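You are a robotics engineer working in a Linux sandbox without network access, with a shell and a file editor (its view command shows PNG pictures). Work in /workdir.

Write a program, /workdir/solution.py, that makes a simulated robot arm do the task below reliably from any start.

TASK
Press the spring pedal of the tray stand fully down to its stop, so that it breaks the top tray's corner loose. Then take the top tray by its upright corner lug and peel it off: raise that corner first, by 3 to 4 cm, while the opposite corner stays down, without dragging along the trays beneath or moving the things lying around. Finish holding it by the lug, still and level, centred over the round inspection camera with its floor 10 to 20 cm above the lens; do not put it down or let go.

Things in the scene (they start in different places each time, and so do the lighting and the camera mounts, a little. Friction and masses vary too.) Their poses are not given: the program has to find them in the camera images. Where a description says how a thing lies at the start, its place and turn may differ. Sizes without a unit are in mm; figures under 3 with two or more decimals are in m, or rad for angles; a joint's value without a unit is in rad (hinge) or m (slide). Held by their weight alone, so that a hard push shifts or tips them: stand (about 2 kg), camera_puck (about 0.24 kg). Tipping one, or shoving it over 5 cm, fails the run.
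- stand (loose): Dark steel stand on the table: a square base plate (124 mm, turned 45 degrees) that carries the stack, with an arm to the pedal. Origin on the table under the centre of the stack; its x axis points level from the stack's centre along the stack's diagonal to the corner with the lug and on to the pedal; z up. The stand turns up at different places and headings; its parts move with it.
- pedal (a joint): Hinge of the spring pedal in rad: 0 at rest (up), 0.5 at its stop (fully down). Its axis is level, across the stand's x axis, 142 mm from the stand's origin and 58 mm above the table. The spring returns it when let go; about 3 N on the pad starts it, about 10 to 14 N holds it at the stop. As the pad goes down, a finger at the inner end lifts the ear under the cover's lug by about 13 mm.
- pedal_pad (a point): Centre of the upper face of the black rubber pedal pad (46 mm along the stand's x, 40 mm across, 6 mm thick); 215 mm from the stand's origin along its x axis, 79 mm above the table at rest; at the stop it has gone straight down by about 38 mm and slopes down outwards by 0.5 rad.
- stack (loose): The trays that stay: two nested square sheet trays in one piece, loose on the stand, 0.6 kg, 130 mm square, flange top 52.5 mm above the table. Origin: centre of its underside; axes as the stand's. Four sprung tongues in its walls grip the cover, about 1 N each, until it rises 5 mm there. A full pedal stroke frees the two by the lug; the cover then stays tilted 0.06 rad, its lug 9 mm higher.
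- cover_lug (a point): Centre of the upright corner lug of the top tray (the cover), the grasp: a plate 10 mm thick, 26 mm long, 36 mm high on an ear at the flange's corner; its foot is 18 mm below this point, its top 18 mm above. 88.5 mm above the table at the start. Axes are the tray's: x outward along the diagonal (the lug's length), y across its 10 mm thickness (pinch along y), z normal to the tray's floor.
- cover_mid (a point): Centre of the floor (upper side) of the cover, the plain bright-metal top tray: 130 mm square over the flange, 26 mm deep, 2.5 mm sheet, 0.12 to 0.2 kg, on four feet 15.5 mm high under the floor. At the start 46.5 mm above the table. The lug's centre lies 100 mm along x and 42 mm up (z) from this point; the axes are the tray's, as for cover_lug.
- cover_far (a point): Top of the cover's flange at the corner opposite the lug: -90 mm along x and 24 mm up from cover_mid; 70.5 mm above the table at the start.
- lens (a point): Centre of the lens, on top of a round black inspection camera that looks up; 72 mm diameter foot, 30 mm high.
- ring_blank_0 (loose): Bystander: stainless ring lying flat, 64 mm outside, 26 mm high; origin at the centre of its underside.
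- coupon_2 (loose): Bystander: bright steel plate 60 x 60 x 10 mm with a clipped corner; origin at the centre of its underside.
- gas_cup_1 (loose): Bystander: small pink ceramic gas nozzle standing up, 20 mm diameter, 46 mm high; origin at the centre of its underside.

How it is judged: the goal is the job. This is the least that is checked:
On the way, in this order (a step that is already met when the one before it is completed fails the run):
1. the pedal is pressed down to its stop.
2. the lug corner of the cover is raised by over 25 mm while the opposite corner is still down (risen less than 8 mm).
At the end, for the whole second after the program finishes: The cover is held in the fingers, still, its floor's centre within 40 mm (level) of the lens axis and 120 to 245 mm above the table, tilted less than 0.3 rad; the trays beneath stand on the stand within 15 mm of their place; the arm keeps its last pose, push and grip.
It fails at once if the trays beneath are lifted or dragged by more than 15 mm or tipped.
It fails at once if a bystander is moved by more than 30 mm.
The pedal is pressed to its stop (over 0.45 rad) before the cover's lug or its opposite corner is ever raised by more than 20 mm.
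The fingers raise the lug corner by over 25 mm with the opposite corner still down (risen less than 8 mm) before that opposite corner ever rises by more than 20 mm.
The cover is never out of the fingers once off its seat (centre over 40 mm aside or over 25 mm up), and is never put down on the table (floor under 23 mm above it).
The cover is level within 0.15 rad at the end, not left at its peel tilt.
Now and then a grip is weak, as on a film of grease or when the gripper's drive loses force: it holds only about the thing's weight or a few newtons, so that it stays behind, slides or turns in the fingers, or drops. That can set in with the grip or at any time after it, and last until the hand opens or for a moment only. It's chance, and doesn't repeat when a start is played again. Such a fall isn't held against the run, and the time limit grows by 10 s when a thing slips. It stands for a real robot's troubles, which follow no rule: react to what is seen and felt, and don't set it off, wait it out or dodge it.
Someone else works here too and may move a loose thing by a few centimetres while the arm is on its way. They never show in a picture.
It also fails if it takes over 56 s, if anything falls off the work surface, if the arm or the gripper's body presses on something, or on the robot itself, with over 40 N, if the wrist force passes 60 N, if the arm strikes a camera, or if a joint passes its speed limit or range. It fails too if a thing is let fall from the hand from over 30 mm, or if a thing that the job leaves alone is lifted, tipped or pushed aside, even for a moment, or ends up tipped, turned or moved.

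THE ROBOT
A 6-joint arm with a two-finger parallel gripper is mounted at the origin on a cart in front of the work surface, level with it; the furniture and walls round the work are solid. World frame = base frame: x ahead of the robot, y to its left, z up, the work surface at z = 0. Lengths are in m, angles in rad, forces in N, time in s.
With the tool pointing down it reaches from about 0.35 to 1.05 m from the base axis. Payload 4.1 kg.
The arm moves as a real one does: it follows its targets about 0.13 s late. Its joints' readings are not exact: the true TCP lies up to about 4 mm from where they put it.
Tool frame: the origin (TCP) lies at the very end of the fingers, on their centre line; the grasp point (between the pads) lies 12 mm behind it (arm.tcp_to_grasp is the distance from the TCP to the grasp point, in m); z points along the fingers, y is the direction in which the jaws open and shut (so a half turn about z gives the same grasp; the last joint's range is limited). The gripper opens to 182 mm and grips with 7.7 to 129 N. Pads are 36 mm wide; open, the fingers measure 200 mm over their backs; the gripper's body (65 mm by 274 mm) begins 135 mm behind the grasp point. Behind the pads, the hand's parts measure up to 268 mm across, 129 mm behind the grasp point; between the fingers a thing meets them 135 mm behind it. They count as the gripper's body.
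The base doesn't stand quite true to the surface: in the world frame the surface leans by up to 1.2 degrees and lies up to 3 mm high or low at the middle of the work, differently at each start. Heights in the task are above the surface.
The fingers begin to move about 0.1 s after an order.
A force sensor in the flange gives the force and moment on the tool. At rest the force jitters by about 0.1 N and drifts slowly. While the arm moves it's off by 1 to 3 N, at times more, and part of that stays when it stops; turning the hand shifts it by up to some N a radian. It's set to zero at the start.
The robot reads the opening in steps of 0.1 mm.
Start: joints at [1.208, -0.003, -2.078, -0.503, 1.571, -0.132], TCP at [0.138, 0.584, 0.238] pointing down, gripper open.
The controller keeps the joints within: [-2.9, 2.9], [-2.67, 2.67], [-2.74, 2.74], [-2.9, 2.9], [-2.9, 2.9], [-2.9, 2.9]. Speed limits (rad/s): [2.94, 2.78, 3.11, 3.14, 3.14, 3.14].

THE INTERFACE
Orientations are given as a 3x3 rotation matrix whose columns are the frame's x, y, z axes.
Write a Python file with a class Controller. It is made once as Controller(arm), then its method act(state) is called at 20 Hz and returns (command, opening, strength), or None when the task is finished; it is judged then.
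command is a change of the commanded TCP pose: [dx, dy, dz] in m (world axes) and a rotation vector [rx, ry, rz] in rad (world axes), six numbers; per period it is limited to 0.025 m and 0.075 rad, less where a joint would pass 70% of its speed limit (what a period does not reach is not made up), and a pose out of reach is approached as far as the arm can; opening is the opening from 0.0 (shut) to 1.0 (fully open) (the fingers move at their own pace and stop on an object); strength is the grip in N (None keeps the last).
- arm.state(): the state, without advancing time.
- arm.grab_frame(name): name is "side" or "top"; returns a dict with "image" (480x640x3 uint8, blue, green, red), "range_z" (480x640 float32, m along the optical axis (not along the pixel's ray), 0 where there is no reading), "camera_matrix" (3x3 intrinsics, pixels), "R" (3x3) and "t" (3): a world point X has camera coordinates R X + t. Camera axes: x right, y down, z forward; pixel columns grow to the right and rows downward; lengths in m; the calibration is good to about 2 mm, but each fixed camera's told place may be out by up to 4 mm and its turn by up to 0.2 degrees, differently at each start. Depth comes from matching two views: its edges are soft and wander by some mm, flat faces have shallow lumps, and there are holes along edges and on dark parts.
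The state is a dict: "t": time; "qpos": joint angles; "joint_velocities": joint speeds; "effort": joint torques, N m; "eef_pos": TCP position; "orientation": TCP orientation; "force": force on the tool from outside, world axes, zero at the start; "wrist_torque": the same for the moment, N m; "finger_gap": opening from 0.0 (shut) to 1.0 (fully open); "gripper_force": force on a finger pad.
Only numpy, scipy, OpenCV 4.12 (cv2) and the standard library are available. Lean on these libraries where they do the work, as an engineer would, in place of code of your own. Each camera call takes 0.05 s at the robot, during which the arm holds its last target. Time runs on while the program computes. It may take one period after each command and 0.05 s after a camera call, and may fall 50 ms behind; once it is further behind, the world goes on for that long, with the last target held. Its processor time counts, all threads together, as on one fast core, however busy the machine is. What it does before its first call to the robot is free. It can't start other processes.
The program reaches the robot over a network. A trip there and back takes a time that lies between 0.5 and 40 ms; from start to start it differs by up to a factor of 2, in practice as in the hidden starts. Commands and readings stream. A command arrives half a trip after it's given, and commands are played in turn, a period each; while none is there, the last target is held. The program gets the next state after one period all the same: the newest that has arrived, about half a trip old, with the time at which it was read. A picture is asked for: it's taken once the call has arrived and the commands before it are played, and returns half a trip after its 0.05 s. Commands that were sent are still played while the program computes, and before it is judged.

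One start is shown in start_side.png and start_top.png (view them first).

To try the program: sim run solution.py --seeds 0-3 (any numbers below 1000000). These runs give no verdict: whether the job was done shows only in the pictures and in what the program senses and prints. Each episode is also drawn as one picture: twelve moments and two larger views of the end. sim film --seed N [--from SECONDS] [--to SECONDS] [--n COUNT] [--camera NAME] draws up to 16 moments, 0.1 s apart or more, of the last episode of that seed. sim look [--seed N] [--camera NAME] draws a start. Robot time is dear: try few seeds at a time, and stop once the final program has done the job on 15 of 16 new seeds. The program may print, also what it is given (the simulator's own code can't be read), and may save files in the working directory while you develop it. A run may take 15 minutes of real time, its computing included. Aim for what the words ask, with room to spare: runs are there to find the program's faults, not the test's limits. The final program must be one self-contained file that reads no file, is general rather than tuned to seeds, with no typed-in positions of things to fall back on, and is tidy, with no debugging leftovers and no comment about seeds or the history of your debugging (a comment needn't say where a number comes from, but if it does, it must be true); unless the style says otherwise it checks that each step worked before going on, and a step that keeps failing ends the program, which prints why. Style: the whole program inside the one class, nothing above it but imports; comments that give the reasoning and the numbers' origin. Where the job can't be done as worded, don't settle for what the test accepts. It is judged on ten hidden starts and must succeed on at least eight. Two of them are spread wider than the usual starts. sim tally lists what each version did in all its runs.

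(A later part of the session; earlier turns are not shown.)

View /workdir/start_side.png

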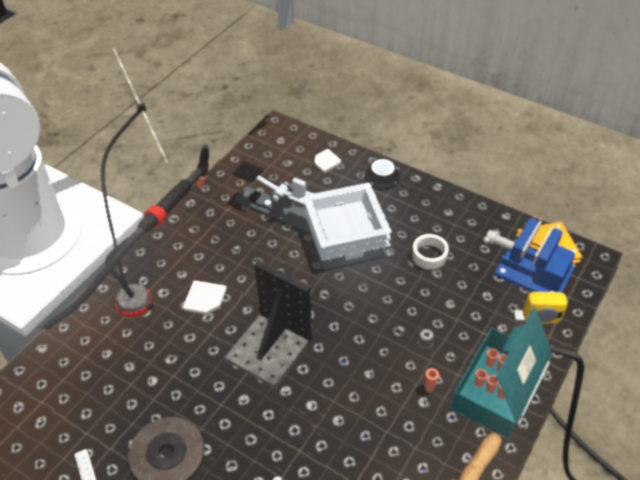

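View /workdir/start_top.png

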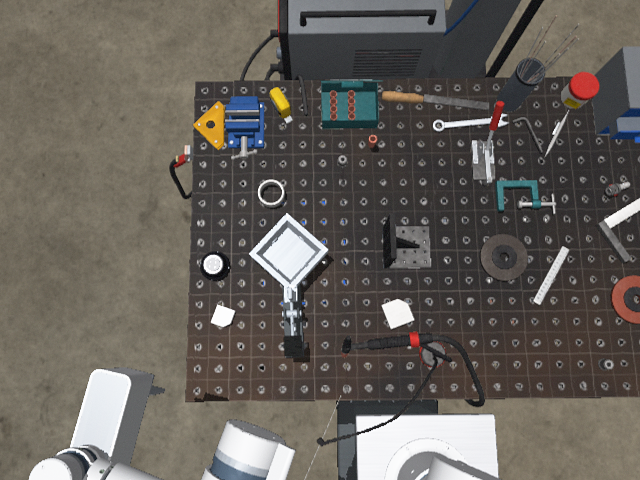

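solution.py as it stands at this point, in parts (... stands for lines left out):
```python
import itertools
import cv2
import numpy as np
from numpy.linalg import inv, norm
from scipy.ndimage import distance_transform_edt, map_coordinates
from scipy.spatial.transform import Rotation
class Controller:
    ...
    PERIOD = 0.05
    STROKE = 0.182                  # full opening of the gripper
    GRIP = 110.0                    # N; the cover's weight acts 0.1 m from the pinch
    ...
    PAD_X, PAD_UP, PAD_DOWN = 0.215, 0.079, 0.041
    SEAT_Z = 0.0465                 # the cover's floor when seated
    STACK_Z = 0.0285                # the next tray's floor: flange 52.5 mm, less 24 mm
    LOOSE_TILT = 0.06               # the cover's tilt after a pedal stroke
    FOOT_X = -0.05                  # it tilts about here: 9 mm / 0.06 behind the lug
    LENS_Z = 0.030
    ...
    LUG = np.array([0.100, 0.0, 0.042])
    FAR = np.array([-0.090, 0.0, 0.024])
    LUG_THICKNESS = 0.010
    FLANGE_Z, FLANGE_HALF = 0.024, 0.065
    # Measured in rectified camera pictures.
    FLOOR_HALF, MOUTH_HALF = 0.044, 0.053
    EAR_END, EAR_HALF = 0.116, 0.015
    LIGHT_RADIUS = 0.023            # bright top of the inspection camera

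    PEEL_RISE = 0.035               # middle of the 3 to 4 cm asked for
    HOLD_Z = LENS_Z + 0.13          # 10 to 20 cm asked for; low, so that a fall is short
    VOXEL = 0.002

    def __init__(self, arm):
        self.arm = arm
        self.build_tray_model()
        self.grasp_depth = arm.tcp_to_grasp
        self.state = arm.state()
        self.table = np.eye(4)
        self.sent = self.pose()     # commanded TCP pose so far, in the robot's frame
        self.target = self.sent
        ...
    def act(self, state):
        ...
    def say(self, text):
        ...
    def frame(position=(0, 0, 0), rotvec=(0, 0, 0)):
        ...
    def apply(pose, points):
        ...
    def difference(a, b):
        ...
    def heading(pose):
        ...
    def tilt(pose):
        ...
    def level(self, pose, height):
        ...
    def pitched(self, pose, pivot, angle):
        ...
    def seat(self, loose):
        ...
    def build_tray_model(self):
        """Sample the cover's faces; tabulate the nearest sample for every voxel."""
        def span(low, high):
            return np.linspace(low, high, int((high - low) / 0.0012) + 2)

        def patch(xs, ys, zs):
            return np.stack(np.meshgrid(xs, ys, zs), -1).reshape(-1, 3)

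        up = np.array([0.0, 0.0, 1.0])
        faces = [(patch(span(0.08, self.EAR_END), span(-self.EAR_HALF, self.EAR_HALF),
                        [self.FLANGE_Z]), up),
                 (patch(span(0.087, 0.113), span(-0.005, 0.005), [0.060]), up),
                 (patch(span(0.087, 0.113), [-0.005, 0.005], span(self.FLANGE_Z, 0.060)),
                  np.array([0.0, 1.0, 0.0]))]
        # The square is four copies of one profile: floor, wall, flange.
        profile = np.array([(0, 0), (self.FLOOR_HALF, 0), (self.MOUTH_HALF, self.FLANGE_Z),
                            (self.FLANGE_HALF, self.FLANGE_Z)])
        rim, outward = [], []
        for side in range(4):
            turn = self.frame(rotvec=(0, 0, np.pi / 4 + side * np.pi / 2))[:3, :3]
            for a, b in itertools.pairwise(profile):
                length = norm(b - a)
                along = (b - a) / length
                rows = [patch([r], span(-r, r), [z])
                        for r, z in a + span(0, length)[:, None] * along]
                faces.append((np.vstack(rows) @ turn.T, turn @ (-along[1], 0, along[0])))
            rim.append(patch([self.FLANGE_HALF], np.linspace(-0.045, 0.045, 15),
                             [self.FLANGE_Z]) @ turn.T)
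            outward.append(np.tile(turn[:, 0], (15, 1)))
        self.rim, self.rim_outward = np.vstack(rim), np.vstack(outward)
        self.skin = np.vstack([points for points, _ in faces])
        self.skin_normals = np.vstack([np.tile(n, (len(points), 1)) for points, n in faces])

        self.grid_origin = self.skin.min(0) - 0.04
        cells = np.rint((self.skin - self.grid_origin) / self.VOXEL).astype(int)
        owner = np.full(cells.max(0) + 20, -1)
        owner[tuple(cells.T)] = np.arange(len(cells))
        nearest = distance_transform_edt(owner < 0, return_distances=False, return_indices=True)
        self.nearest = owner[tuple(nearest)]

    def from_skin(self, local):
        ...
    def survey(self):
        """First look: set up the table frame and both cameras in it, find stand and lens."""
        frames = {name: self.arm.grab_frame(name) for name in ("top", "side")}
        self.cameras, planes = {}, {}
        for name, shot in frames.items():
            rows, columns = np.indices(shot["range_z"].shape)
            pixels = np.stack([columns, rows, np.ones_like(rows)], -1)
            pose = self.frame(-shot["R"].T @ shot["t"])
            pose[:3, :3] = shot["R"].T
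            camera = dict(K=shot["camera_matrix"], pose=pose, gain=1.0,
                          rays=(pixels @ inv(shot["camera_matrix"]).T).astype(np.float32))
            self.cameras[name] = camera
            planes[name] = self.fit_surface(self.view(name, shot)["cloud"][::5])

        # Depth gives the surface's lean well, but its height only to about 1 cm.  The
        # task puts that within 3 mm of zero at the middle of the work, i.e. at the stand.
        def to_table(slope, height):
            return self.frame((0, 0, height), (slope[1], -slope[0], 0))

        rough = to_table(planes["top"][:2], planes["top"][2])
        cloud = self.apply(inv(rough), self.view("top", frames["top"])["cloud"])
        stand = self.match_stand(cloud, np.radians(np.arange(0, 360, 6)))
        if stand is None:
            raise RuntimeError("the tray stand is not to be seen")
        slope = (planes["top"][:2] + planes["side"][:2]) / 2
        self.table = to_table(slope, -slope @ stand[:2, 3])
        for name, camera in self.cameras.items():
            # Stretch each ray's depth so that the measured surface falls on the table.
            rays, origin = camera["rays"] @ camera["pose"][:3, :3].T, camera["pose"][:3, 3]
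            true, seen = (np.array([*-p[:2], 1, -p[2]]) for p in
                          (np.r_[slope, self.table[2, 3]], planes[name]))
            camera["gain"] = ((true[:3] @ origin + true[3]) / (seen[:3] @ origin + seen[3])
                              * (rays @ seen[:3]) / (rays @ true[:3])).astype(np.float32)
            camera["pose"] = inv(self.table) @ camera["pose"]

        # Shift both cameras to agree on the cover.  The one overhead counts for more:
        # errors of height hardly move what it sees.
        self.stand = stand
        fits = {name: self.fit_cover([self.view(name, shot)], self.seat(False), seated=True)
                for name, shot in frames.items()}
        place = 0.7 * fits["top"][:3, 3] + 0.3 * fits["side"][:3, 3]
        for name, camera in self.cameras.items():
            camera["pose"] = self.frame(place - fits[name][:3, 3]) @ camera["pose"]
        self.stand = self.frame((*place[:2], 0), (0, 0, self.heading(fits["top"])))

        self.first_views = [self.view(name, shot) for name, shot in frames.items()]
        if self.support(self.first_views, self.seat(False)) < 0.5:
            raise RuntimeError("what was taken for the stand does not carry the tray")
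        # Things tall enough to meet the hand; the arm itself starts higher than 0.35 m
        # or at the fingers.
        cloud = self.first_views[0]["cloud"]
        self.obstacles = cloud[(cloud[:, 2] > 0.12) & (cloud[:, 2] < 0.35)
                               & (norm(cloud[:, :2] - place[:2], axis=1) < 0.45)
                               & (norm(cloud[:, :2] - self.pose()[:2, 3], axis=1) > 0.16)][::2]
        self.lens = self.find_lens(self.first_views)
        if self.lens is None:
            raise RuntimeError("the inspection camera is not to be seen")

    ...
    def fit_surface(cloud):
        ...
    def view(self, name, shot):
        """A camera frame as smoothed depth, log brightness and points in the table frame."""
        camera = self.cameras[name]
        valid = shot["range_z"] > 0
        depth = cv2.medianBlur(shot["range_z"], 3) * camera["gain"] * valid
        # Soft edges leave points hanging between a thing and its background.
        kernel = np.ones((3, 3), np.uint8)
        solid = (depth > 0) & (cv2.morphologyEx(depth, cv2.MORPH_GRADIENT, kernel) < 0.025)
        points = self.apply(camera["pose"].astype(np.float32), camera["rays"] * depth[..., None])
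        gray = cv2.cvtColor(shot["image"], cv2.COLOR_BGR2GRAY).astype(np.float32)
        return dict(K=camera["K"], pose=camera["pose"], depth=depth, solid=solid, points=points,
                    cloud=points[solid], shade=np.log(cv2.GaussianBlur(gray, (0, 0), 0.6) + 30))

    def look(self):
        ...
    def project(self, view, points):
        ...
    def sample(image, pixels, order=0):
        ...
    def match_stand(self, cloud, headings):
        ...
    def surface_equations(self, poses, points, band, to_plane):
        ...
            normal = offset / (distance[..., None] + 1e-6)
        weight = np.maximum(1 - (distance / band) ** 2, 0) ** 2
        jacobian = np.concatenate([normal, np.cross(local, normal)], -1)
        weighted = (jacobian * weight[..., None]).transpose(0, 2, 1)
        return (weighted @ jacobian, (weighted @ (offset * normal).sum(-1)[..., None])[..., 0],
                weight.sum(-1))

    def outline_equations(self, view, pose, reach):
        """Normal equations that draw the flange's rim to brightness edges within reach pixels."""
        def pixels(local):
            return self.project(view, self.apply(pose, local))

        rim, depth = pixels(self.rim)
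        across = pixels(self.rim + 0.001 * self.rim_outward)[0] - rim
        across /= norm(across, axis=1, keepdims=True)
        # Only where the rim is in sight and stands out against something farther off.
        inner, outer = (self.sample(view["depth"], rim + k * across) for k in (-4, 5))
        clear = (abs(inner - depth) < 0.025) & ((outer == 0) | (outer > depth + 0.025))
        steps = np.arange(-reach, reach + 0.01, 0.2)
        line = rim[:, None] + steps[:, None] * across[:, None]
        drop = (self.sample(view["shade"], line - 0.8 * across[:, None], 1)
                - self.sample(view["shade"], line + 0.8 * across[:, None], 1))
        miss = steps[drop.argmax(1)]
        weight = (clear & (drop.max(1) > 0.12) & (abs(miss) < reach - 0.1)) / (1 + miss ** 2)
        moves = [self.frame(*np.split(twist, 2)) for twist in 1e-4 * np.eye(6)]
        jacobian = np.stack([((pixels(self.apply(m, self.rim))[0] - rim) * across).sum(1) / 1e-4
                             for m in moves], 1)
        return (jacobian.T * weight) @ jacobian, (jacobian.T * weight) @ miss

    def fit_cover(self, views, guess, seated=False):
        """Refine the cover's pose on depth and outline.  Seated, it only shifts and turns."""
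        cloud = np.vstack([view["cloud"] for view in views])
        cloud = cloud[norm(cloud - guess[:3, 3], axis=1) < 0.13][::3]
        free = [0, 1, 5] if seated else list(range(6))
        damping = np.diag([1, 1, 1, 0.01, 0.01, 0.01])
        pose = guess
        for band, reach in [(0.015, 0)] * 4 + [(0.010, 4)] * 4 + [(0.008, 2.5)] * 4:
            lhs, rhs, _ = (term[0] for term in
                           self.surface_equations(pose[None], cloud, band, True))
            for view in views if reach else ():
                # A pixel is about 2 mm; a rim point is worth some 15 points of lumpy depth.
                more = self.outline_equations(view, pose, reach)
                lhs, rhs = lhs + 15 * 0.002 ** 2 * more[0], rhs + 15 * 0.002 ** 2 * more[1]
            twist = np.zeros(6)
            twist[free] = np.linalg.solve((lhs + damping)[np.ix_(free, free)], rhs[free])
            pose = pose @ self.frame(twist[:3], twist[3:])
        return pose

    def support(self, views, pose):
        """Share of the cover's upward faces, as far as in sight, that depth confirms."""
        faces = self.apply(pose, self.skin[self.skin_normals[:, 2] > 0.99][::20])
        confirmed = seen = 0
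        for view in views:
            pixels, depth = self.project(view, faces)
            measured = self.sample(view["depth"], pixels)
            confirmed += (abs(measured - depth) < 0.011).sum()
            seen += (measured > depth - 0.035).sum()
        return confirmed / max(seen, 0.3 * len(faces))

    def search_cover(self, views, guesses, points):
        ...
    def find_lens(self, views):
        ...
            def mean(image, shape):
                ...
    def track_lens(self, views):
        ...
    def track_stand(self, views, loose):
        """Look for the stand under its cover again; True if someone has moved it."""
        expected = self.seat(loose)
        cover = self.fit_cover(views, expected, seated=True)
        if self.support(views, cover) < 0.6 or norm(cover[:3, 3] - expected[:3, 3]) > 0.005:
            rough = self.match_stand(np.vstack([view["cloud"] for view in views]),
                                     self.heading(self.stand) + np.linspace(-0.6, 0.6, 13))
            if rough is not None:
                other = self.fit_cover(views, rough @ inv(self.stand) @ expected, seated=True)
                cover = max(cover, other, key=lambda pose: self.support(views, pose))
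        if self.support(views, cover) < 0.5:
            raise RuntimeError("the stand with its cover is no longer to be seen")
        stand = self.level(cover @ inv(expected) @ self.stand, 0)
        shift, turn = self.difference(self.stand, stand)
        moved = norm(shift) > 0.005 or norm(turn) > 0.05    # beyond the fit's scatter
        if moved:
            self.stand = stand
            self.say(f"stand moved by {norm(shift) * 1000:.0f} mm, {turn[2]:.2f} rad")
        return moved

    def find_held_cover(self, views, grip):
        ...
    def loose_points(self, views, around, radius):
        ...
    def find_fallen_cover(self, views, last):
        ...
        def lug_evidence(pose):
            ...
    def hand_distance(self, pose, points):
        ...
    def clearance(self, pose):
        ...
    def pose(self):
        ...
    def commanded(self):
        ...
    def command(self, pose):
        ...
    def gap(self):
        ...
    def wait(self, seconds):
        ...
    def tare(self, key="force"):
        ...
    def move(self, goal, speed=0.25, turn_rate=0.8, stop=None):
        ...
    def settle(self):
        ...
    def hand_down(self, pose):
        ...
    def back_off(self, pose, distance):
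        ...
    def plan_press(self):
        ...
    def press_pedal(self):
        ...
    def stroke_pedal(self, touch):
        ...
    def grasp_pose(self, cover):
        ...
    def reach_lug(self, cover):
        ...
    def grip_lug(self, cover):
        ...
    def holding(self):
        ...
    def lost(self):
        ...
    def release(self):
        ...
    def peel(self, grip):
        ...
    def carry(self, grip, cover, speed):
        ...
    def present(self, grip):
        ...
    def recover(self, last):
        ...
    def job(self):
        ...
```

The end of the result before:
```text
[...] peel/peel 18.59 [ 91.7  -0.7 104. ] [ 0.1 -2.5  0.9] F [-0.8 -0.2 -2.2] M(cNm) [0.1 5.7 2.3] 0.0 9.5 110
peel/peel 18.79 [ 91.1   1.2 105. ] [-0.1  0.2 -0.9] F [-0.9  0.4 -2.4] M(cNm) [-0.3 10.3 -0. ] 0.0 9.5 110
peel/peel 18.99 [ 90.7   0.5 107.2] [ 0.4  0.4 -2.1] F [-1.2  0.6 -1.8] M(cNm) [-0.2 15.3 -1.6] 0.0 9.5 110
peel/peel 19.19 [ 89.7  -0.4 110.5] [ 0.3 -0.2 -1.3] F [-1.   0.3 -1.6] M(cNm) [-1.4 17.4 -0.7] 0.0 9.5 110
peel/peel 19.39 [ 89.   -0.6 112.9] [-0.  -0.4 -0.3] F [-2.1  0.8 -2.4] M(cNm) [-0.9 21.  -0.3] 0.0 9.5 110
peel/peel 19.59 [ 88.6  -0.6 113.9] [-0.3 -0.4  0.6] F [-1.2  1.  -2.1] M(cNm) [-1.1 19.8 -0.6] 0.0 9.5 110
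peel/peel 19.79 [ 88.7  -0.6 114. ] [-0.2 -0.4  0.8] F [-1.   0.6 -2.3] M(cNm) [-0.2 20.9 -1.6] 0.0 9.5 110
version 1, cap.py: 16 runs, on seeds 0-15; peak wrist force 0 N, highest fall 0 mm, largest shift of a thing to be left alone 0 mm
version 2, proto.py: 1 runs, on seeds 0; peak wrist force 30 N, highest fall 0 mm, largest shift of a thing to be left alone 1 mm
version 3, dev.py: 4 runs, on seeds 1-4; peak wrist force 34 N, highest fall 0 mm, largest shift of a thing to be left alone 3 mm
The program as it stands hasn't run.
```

```bash
cd /workdir; cat > rp.py <<'E'
import pickle,glob,sys,time,numpy as np,cv2,solution
np.set_printoptions(precision=3,suppress=True,linewidth=200)
def load(fn,cls=solution.Controller):
    d=pickle.load(open(fn,'rb'));F=d['F']
    class Arm:
        tcp_to_grasp=.0115;k=0
        def state(s):return F[0][2]
        def grab_frame(s,n):return F[s.k+(n=='side')][1]
    a=Arm();c=cls(a);c.survey()
    def at(k):
        a.k=k;_,_,c.state,c.table,c.stand,G=F[k];return c.look(),G
    return c,at,len(F),d
def draw(c,at,k,F,poses,z=3):
    V,_=at(k);out=[]
    for v,j in zip(V,(0,1)):
        im=cv2.resize(F[k+j][1]['image'],None,fx=z,fy=z,interpolation=cv2.INTER_CUBIC)
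        for T,colr in zip(poses,[(0,0,255),(0,255,0),(255,0,0)]):
            if T is None:continue
            r=.0919;P=np.array([[.1,0,.06],[.1,0,.024],[r,0,.024],[0,r,.024],[-r,0,.024],[0,-r,.024],[r,0,.024]])
            u=(c.project(v,c.apply(T,P))[0]+.5)*z-.5;cv2.polylines(im,[u.astype(np.int32)],False,colr,1);cu=u.mean(0).astype(int)
        im=cv2.copyMakeBorder(im,400,400,400,400,0);out.append(im[cu[1]+160:cu[1]+640,cu[0]+160:cu[0]+640])
    return np.vstack(out)
E
cat > t2.py <<'E'
from rp import *
ims=[]
for fn in sorted(glob.glob('log/r*.pkl')):
    c,at,n,d=load(fn)
    for k in range(2,n,2):
        V,G=at(k)
        if G is None:continue
        E=c.pose()@G;o=[]
        for vs in(V,V[1:]):
            T=c.fit_cover(vs,E);sh,r=c.difference(E,T);o+=[(E[:3,:3].T@sh*1000).round(1),(E[:3,:3].T@r).round(2),round(c.support(vs,T),2)]
        print(fn[-8:],k,*o)
        if len(ims)<8 and k in(8,10):ims.append(draw(c,at,k,d['F'],[E,T]))
cv2.imwrite('a.png',np.hstack(ims[:4]))
E
OMP_NUM_THREADS=1 python3 t2.py
```

View /workdir/a.png

```text
1287.pkl 6 [ 5.5 -1.6 -0.9] [-0.04 -0.03 -0.01] 0.74 [ 5.3 -1.5 -0.9] [-0.04 -0.04  0.  ] 0.77
1287.pkl 8 [ 5.3  1.2 -0.2] [-0.02  0.01  0.01] 0.74 [ 6.1  1.3 -0.3] [-0.02  0.01  0.01] 0.75
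1287.pkl 10 [ 2.3 -0.3  0.8] [-0.04 -0.    0.  ] 0.78 [ 5.8  1.  -0.3] [-0.04 -0.02  0.04] 0.69
1285.pkl 6 [ 1.3 -1.5  1.9] [-0.04 -0.02 -0.01] 0.69 [ 1.4 -1.6  1.8] [-0.04 -0.02 -0.01] 0.69
1285.pkl 8 [ 2.9 -1.7  0.8] [-0.02 -0.03 -0.01] 0.71 [ 3.2 -1.   1.9] [0.03 0.01 0.06] 0.66
1285.pkl 10 [ 1.8  0.5 -0.2] [ 0.04 -0.04  0.06] 0.73 [ 0.8 -0.7 -1.4] [ 0.03 -0.06  0.09] 0.7
1286.pkl 6 [3.3 1.9 0.4] [-0.03  0.    0.04] 0.72 [3.4 1.6 0.3] [-0.04  0.    0.04] 0.72
1286.pkl 8 [ 1.8  3.5 -0.3] [-0.03  0.01  0.  ] 0.72 [1.6 4.  0. ] [-0.03  0.02  0.01] 0.68
1286.pkl 10 [ 0.9  5.7 -0.1] [ 0.01 -0.04  0.03] 0.7 [ 7.2 13.   1.1] [ 0.09 -0.12  0.08] 0.7
1286.pkl 12 [1.6 5.9 0.2] [ 0.   -0.03  0.02] 0.73 [ 5.8 11.6 -0.8] [ 0.03 -0.1   0.07] 0.64
1289.pkl 6 [ 3.7  2.  -0.7] [-0.03 -0.01  0.01] 0.74 [ 3.9  2.  -0.7] [-0.03 -0.01  0.02] 0.75
1289.pkl 8 [4.9 3.4 0.4] [-0.01 -0.03 -0.01] 0.78 [5.3 3.3 0.2] [-0.02 -0.03 -0.01] 0.76
1289.pkl 10 [3.  4.1 1.7] [-0.   -0.04  0.01] 0.78 [5.1 2.8 2.3] [-0.02 -0.08  0.03] 0.69
```

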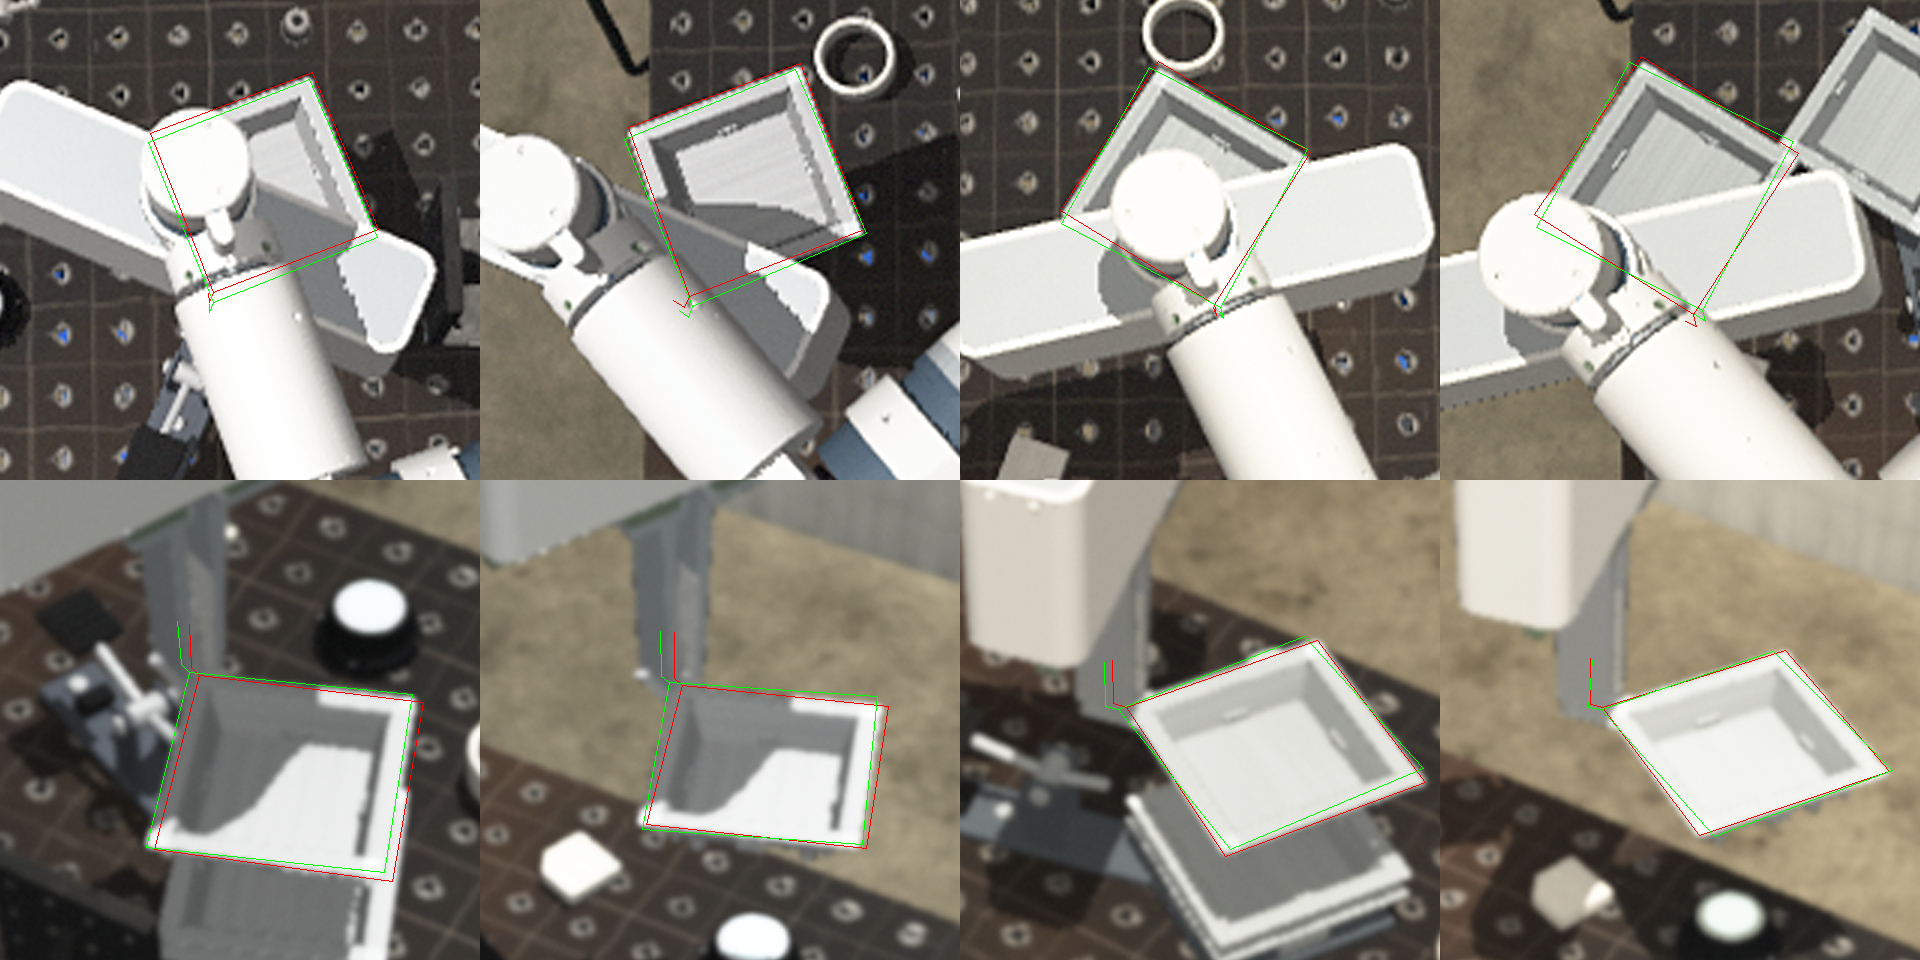

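```bash
cd /workdir; python3 - <<'E'
s=open('solution.py').read()
s=s.replace('''        rim, outward = [], []
''','''        edges = []      # rows of: point, direction across the edge, normal of the wall
''')
s=s.replace('''            rim.append(patch([self.FLANGE_HALF], np.linspace(-0.045, 0.045, 15),
                             [self.FLANGE_Z]) @ turn.T)
            outward.append(np.tile(turn[:, 0], (15, 1)))
        self.rim, self.rim_outward = np.vstack(rim), np.vstack(outward)
''','''            wall = turn @ (-self.FLANGE_Z, 0, self.MOUTH_HALF - self.FLOOR_HALF)
            for r, z in profile[1:]:
                facing = up if r == self.FLANGE_HALF else wall / norm(wall)
                edges += [(turn @ (r, y, z), turn[:, 0], facing)
                          for y in np.linspace(-0.8 * r, 0.8 * r, 14)]
        self.edges, self.edge_across, self.edge_facing = np.array(edges).transpose(1, 0, 2)
''')
a=s.index('    def outline_equations');b=s.index('    def support')
s=s[:a]+'''    def outline_equations(self, view, pose, reach):
        """Normal equations that draw the tray's edges to those in the picture nearby."""
        def pixels(local):
            return self.project(view, self.apply(pose, local))

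        edges, depth = pixels(self.edges)
        along = pixels(self.edges + 0.001 * np.cross(self.edge_across, (0, 0, 1)))[0] - edges
        across = along[:, ::-1] * (1, -1) / norm(along, axis=1, keepdims=True)
        # An edge counts if its face is turned well to the camera and nothing is before it.
        sight = self.apply(inv(pose), view["pose"][:3, 3])
        measured = self.sample(view["depth"], edges)
        shown = ((self.edge_facing @ sight > 0.35 * norm(sight))
                 & (self.sample(view["nearest"], edges) > depth - 0.035)
                 & ((measured == 0) | (measured > depth - 0.015)))
        steps = np.arange(-reach, reach + 0.01, 0.2)
        line = edges[:, None] + steps[:, None] * across[:, None]
        ahead, behind = (self.sample(view["light"], line + k * across[:, None], 1)
                         for k in (0.8, -0.8))
        step = abs(ahead - behind) * np.exp(-0.5 * (steps / reach) ** 2)
        miss = steps[step.argmax(1)]
        contrast = step.max(1) / (ahead + behind).max(1)
        weight = (shown & (contrast > CON) & (abs(miss) < reach - 0.1)) / (1 + miss ** 2)
        moves = [self.frame(*np.split(twist, 2)) for twist in 1e-4 * np.eye(6)]
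        jacobian = np.stack([((pixels(self.apply(m, self.edges))[0] - edges) * across).sum(1)
                             for m in moves], 1) / 1e-4
        return (jacobian.T * weight) @ jacobian, (jacobian.T * weight) @ miss

    def fit_cover(self, views, guess, free):
        """Refine the cover's pose on depth and edges, in the given degrees of freedom."""
        cloud = np.vstack([view["cloud"] for view in views])
        cloud = cloud[norm(cloud - guess[:3, 3], axis=1) < 0.13][::3]
        damping = np.diag([1, 1, 1, 0.01, 0.01, 0.01])
        pose = guess
        for band, reach in [(0.015, 0)] * 3 + [(0.010, 4)] * 4 + [(0.008, 2.5)] * 4:
            lhs, rhs, _ = (term[0] for term in
                           self.surface_equations(pose[None], cloud, band, True))
            for view in views if reach else ():
                # A pixel is about 2 mm; an edge point is worth many points of lumpy depth.
                more = self.outline_equations(view, pose, reach)
                lhs, rhs = lhs + WT * 0.002 ** 2 * more[0], rhs + WT * 0.002 ** 2 * more[1]
            twist = np.zeros(6)
            twist[free] = np.linalg.solve((lhs + damping)[np.ix_(free, free)], rhs[free])
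            pose = pose @ self.frame(twist[:3], twist[3:])
        return pose

'''+s[b:]
s=s.replace('''        return dict(K=camera["K"], pose=camera["pose"], depth=depth, solid=solid, points=points,
                    cloud=points[solid], shade=np.log(cv2.GaussianBlur(gray, (0, 0), 0.6) + 30))''',
'''        blue = cv2.GaussianBlur(shot["image"][..., 0].astype(np.float32), (0, 0), 0.6)
        nearest = cv2.erode(np.where(depth > 0, depth, np.float32(9)), np.ones((9, 9), np.uint8))
        return dict(K=camera["K"], pose=camera["pose"], depth=depth, solid=solid, points=points,
                    cloud=points[solid], shade=np.log(blue + 30), light=(blue+1) ** GAM, nearest=nearest)''')
s=s.replace('''        gray = cv2.cvtColor(shot["image"], cv2.COLOR_BGR2GRAY).astype(np.float32)
''','')
s=s.replace('seated=True','self.SEATED')
s=s.replace('''    VOXEL = 0.002
''','''    VOXEL = 0.002
    # What a fit may change, of the cover's x, y, z, roll, pitch, yaw.
    SEATED, PINCHED, FALLEN = [0, 1, 5], [0, 1, 2, 4], [0, 1, 2, 3, 4, 5]
''')
s=s.replace('\n\n\nclass','\nWT=15;CON=.04;GAM=2\n\n\nclass')
open('solution.py','w').write(s)
E
cat > t3.py <<'E'
from rp import *
import solution as so
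fns=sorted(glob.glob('log/r*.pkl'))
for GAM,WT,CON in[(2,15,.04),(2,60,.04),(2,200,.04),(1,60,.02),(2,60,.1)]:
  so.GAM=GAM;so.WT=WT;so.CON=CON;res={}
  for fn in fns:
    c,at,n,d=load(fn);S0=c.stand.copy()
    for k in range(2,n,2):
        V,G=at(k)
        if G is None:
            E=c.seat(k>2);T=c.fit_cover(V,E@c.frame((.004,-.003,0),(0,0,.03)),c.SEATED);sh,r=c.difference(E,T);res.setdefault('seat',[]).append(np.r_[E[:3,:3].T@sh*1000,E[:3,:3].T@r*1000]);continue
        if k>10:continue
        E=c.pose()@G
        for nm,vs,fr in(('pin2',V,c.PINCHED),('pin1',V[1:],c.PINCHED),('free2',V,c.FALLEN)):
            T=c.fit_cover(vs,c.pitched(E,c.LUG,.05),fr);sh,r=c.difference(E,T);res.setdefault(nm,[]).append(np.r_[E[:3,:3].T@sh*1000,E[:3,:3].T@r*1000])
  print(GAM,WT,CON)
  for k,v in res.items():print('  ',k,np.mean(v,0).round(1),np.std(v,0).round(1),np.abs(v).max(0).round(1))
E
OMP_NUM_THREADS=1 python3 t3.py
```

```text
2 15 0.04
   seat [ 1.9  0.7  0.  -0.  -0.   5.3] [ 1.8  0.2  0.   0.   0.  11.3] [ 4.5  1.1  0.   0.   0.  29.3]
   pin2 [ 3.3  2.   0.   0.  -7.  -0. ] [ 1.4  2.3  0.9  0.  12.8  0. ] [ 6.3  5.7  1.5  0.  28.   0. ]
   pin1 [ 3.5  2.  -0.1  0.  -6.9 -0. ] [ 1.5  2.5  1.1  0.  12.4  0. ] [ 6.3  5.8  2.2  0.  28.2  0. ]
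   free2 [ 3.3  2.1  0.1  1.4 -7.8  3.1] [ 1.3  2.4  0.9  6.3 12.4  4.3] [ 6.2  5.7  1.7 12.5 30.8 10.1]
2 60 0.04
   seat [2.  0.6 0.  0.  0.  4.2] [ 1.7  0.2  0.   0.   0.  11.6] [ 4.5  1.1  0.   0.   0.  28.2]
   pin2 [ 3.3  2.2  0.   0.  -5.6 -0. ] [1.3 2.3 0.9 0.  9.2 0. ] [ 6.3  5.3  1.6  0.  20.3  0. ]
   pin1 [ 3.5  2.3 -0.2  0.  -6.5 -0. ] [1.5 2.6 1.1 0.  7.9 0. ] [ 6.3  6.   2.3  0.  19.9  0. ]
   free2 [ 3.3  2.2 -0.  -1.  -4.9  1.2] [1.3 2.3 0.9 4.9 9.3 3.6] [ 6.4  5.3  1.7  9.9 19.6  6.1]
2 200 0.04
   seat [ 2.   0.6  0.   0.  -0.   3.4] [ 1.7  0.3  0.   0.   0.  10.9] [ 4.4  1.1  0.   0.   0.  24.7]
   pin2 [ 3.2  2.2  0.   0.  -5.   0. ] [1.3 2.2 1.  0.  7.8 0. ] [ 6.2  5.1  2.1  0.  15.2  0. ]
   pin1 [ 3.4  2.4  0.  -0.  -6.5 -0. ] [1.5 2.6 1.1 0.  6.2 0. ] [ 6.1  6.8  2.6  0.  17.6  0. ]
   free2 [ 3.2  2.2 -0.  -1.3 -4.9  0.9] [1.3 2.2 1.  5.7 8.  4.1] [ 6.2  5.   2.2 11.8 16.3  7.9]
1 60 0.02
   seat [ 2.   0.7  0.  -0.  -0.   3.1] [ 1.9  0.3  0.   0.   0.  11.1] [ 4.9  1.3  0.   0.   0.  26.6]
   pin2 [  3.1   2.2   0.2  -0.  -10.8   0. ] [1.3 2.2 0.9 0.  8.8 0. ] [ 5.9  5.5  1.6  0.  25.7  0. ]
   pin1 [  3.5   2.3  -0.1  -0.  -13.4   0. ] [1.5 2.5 1.1 0.  7.4 0. ] [ 6.3  6.1  2.3  0.  30.   0. ]
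   free2 [ 3.1  2.1  0.  -9.7 -6.2 -0.5] [1.3 2.2 0.9 4.9 8.7 3.7] [ 5.8  5.4  1.6 18.2 20.9  8.3]
2 60 0.1
   seat [ 2.   0.6  0.  -0.   0.   3.1] [ 1.8  0.3  0.   0.   0.  11. ] [ 4.7  1.2  0.   0.   0.  25.1]
   pin2 [ 3.2  2.1 -0.  -0.  -5.5  0. ] [ 1.4  2.3  0.9  0.  10.5  0. ] [ 6.6  5.3  1.5  0.  21.7  0. ]
   pin1 [ 3.5  2.3 -0.1  0.  -7.1  0. ] [1.6 2.5 1.1 0.  8.2 0. ] [ 6.6  5.8  2.3  0.  21.6  0. ]
   free2 [ 3.2  2.1 -0.  -2.2 -4.3  1.2] [ 1.4  2.3  0.9  5.2 11.6  4.2] [ 6.6  5.2  1.6  9.8 23.1  9.2]
```

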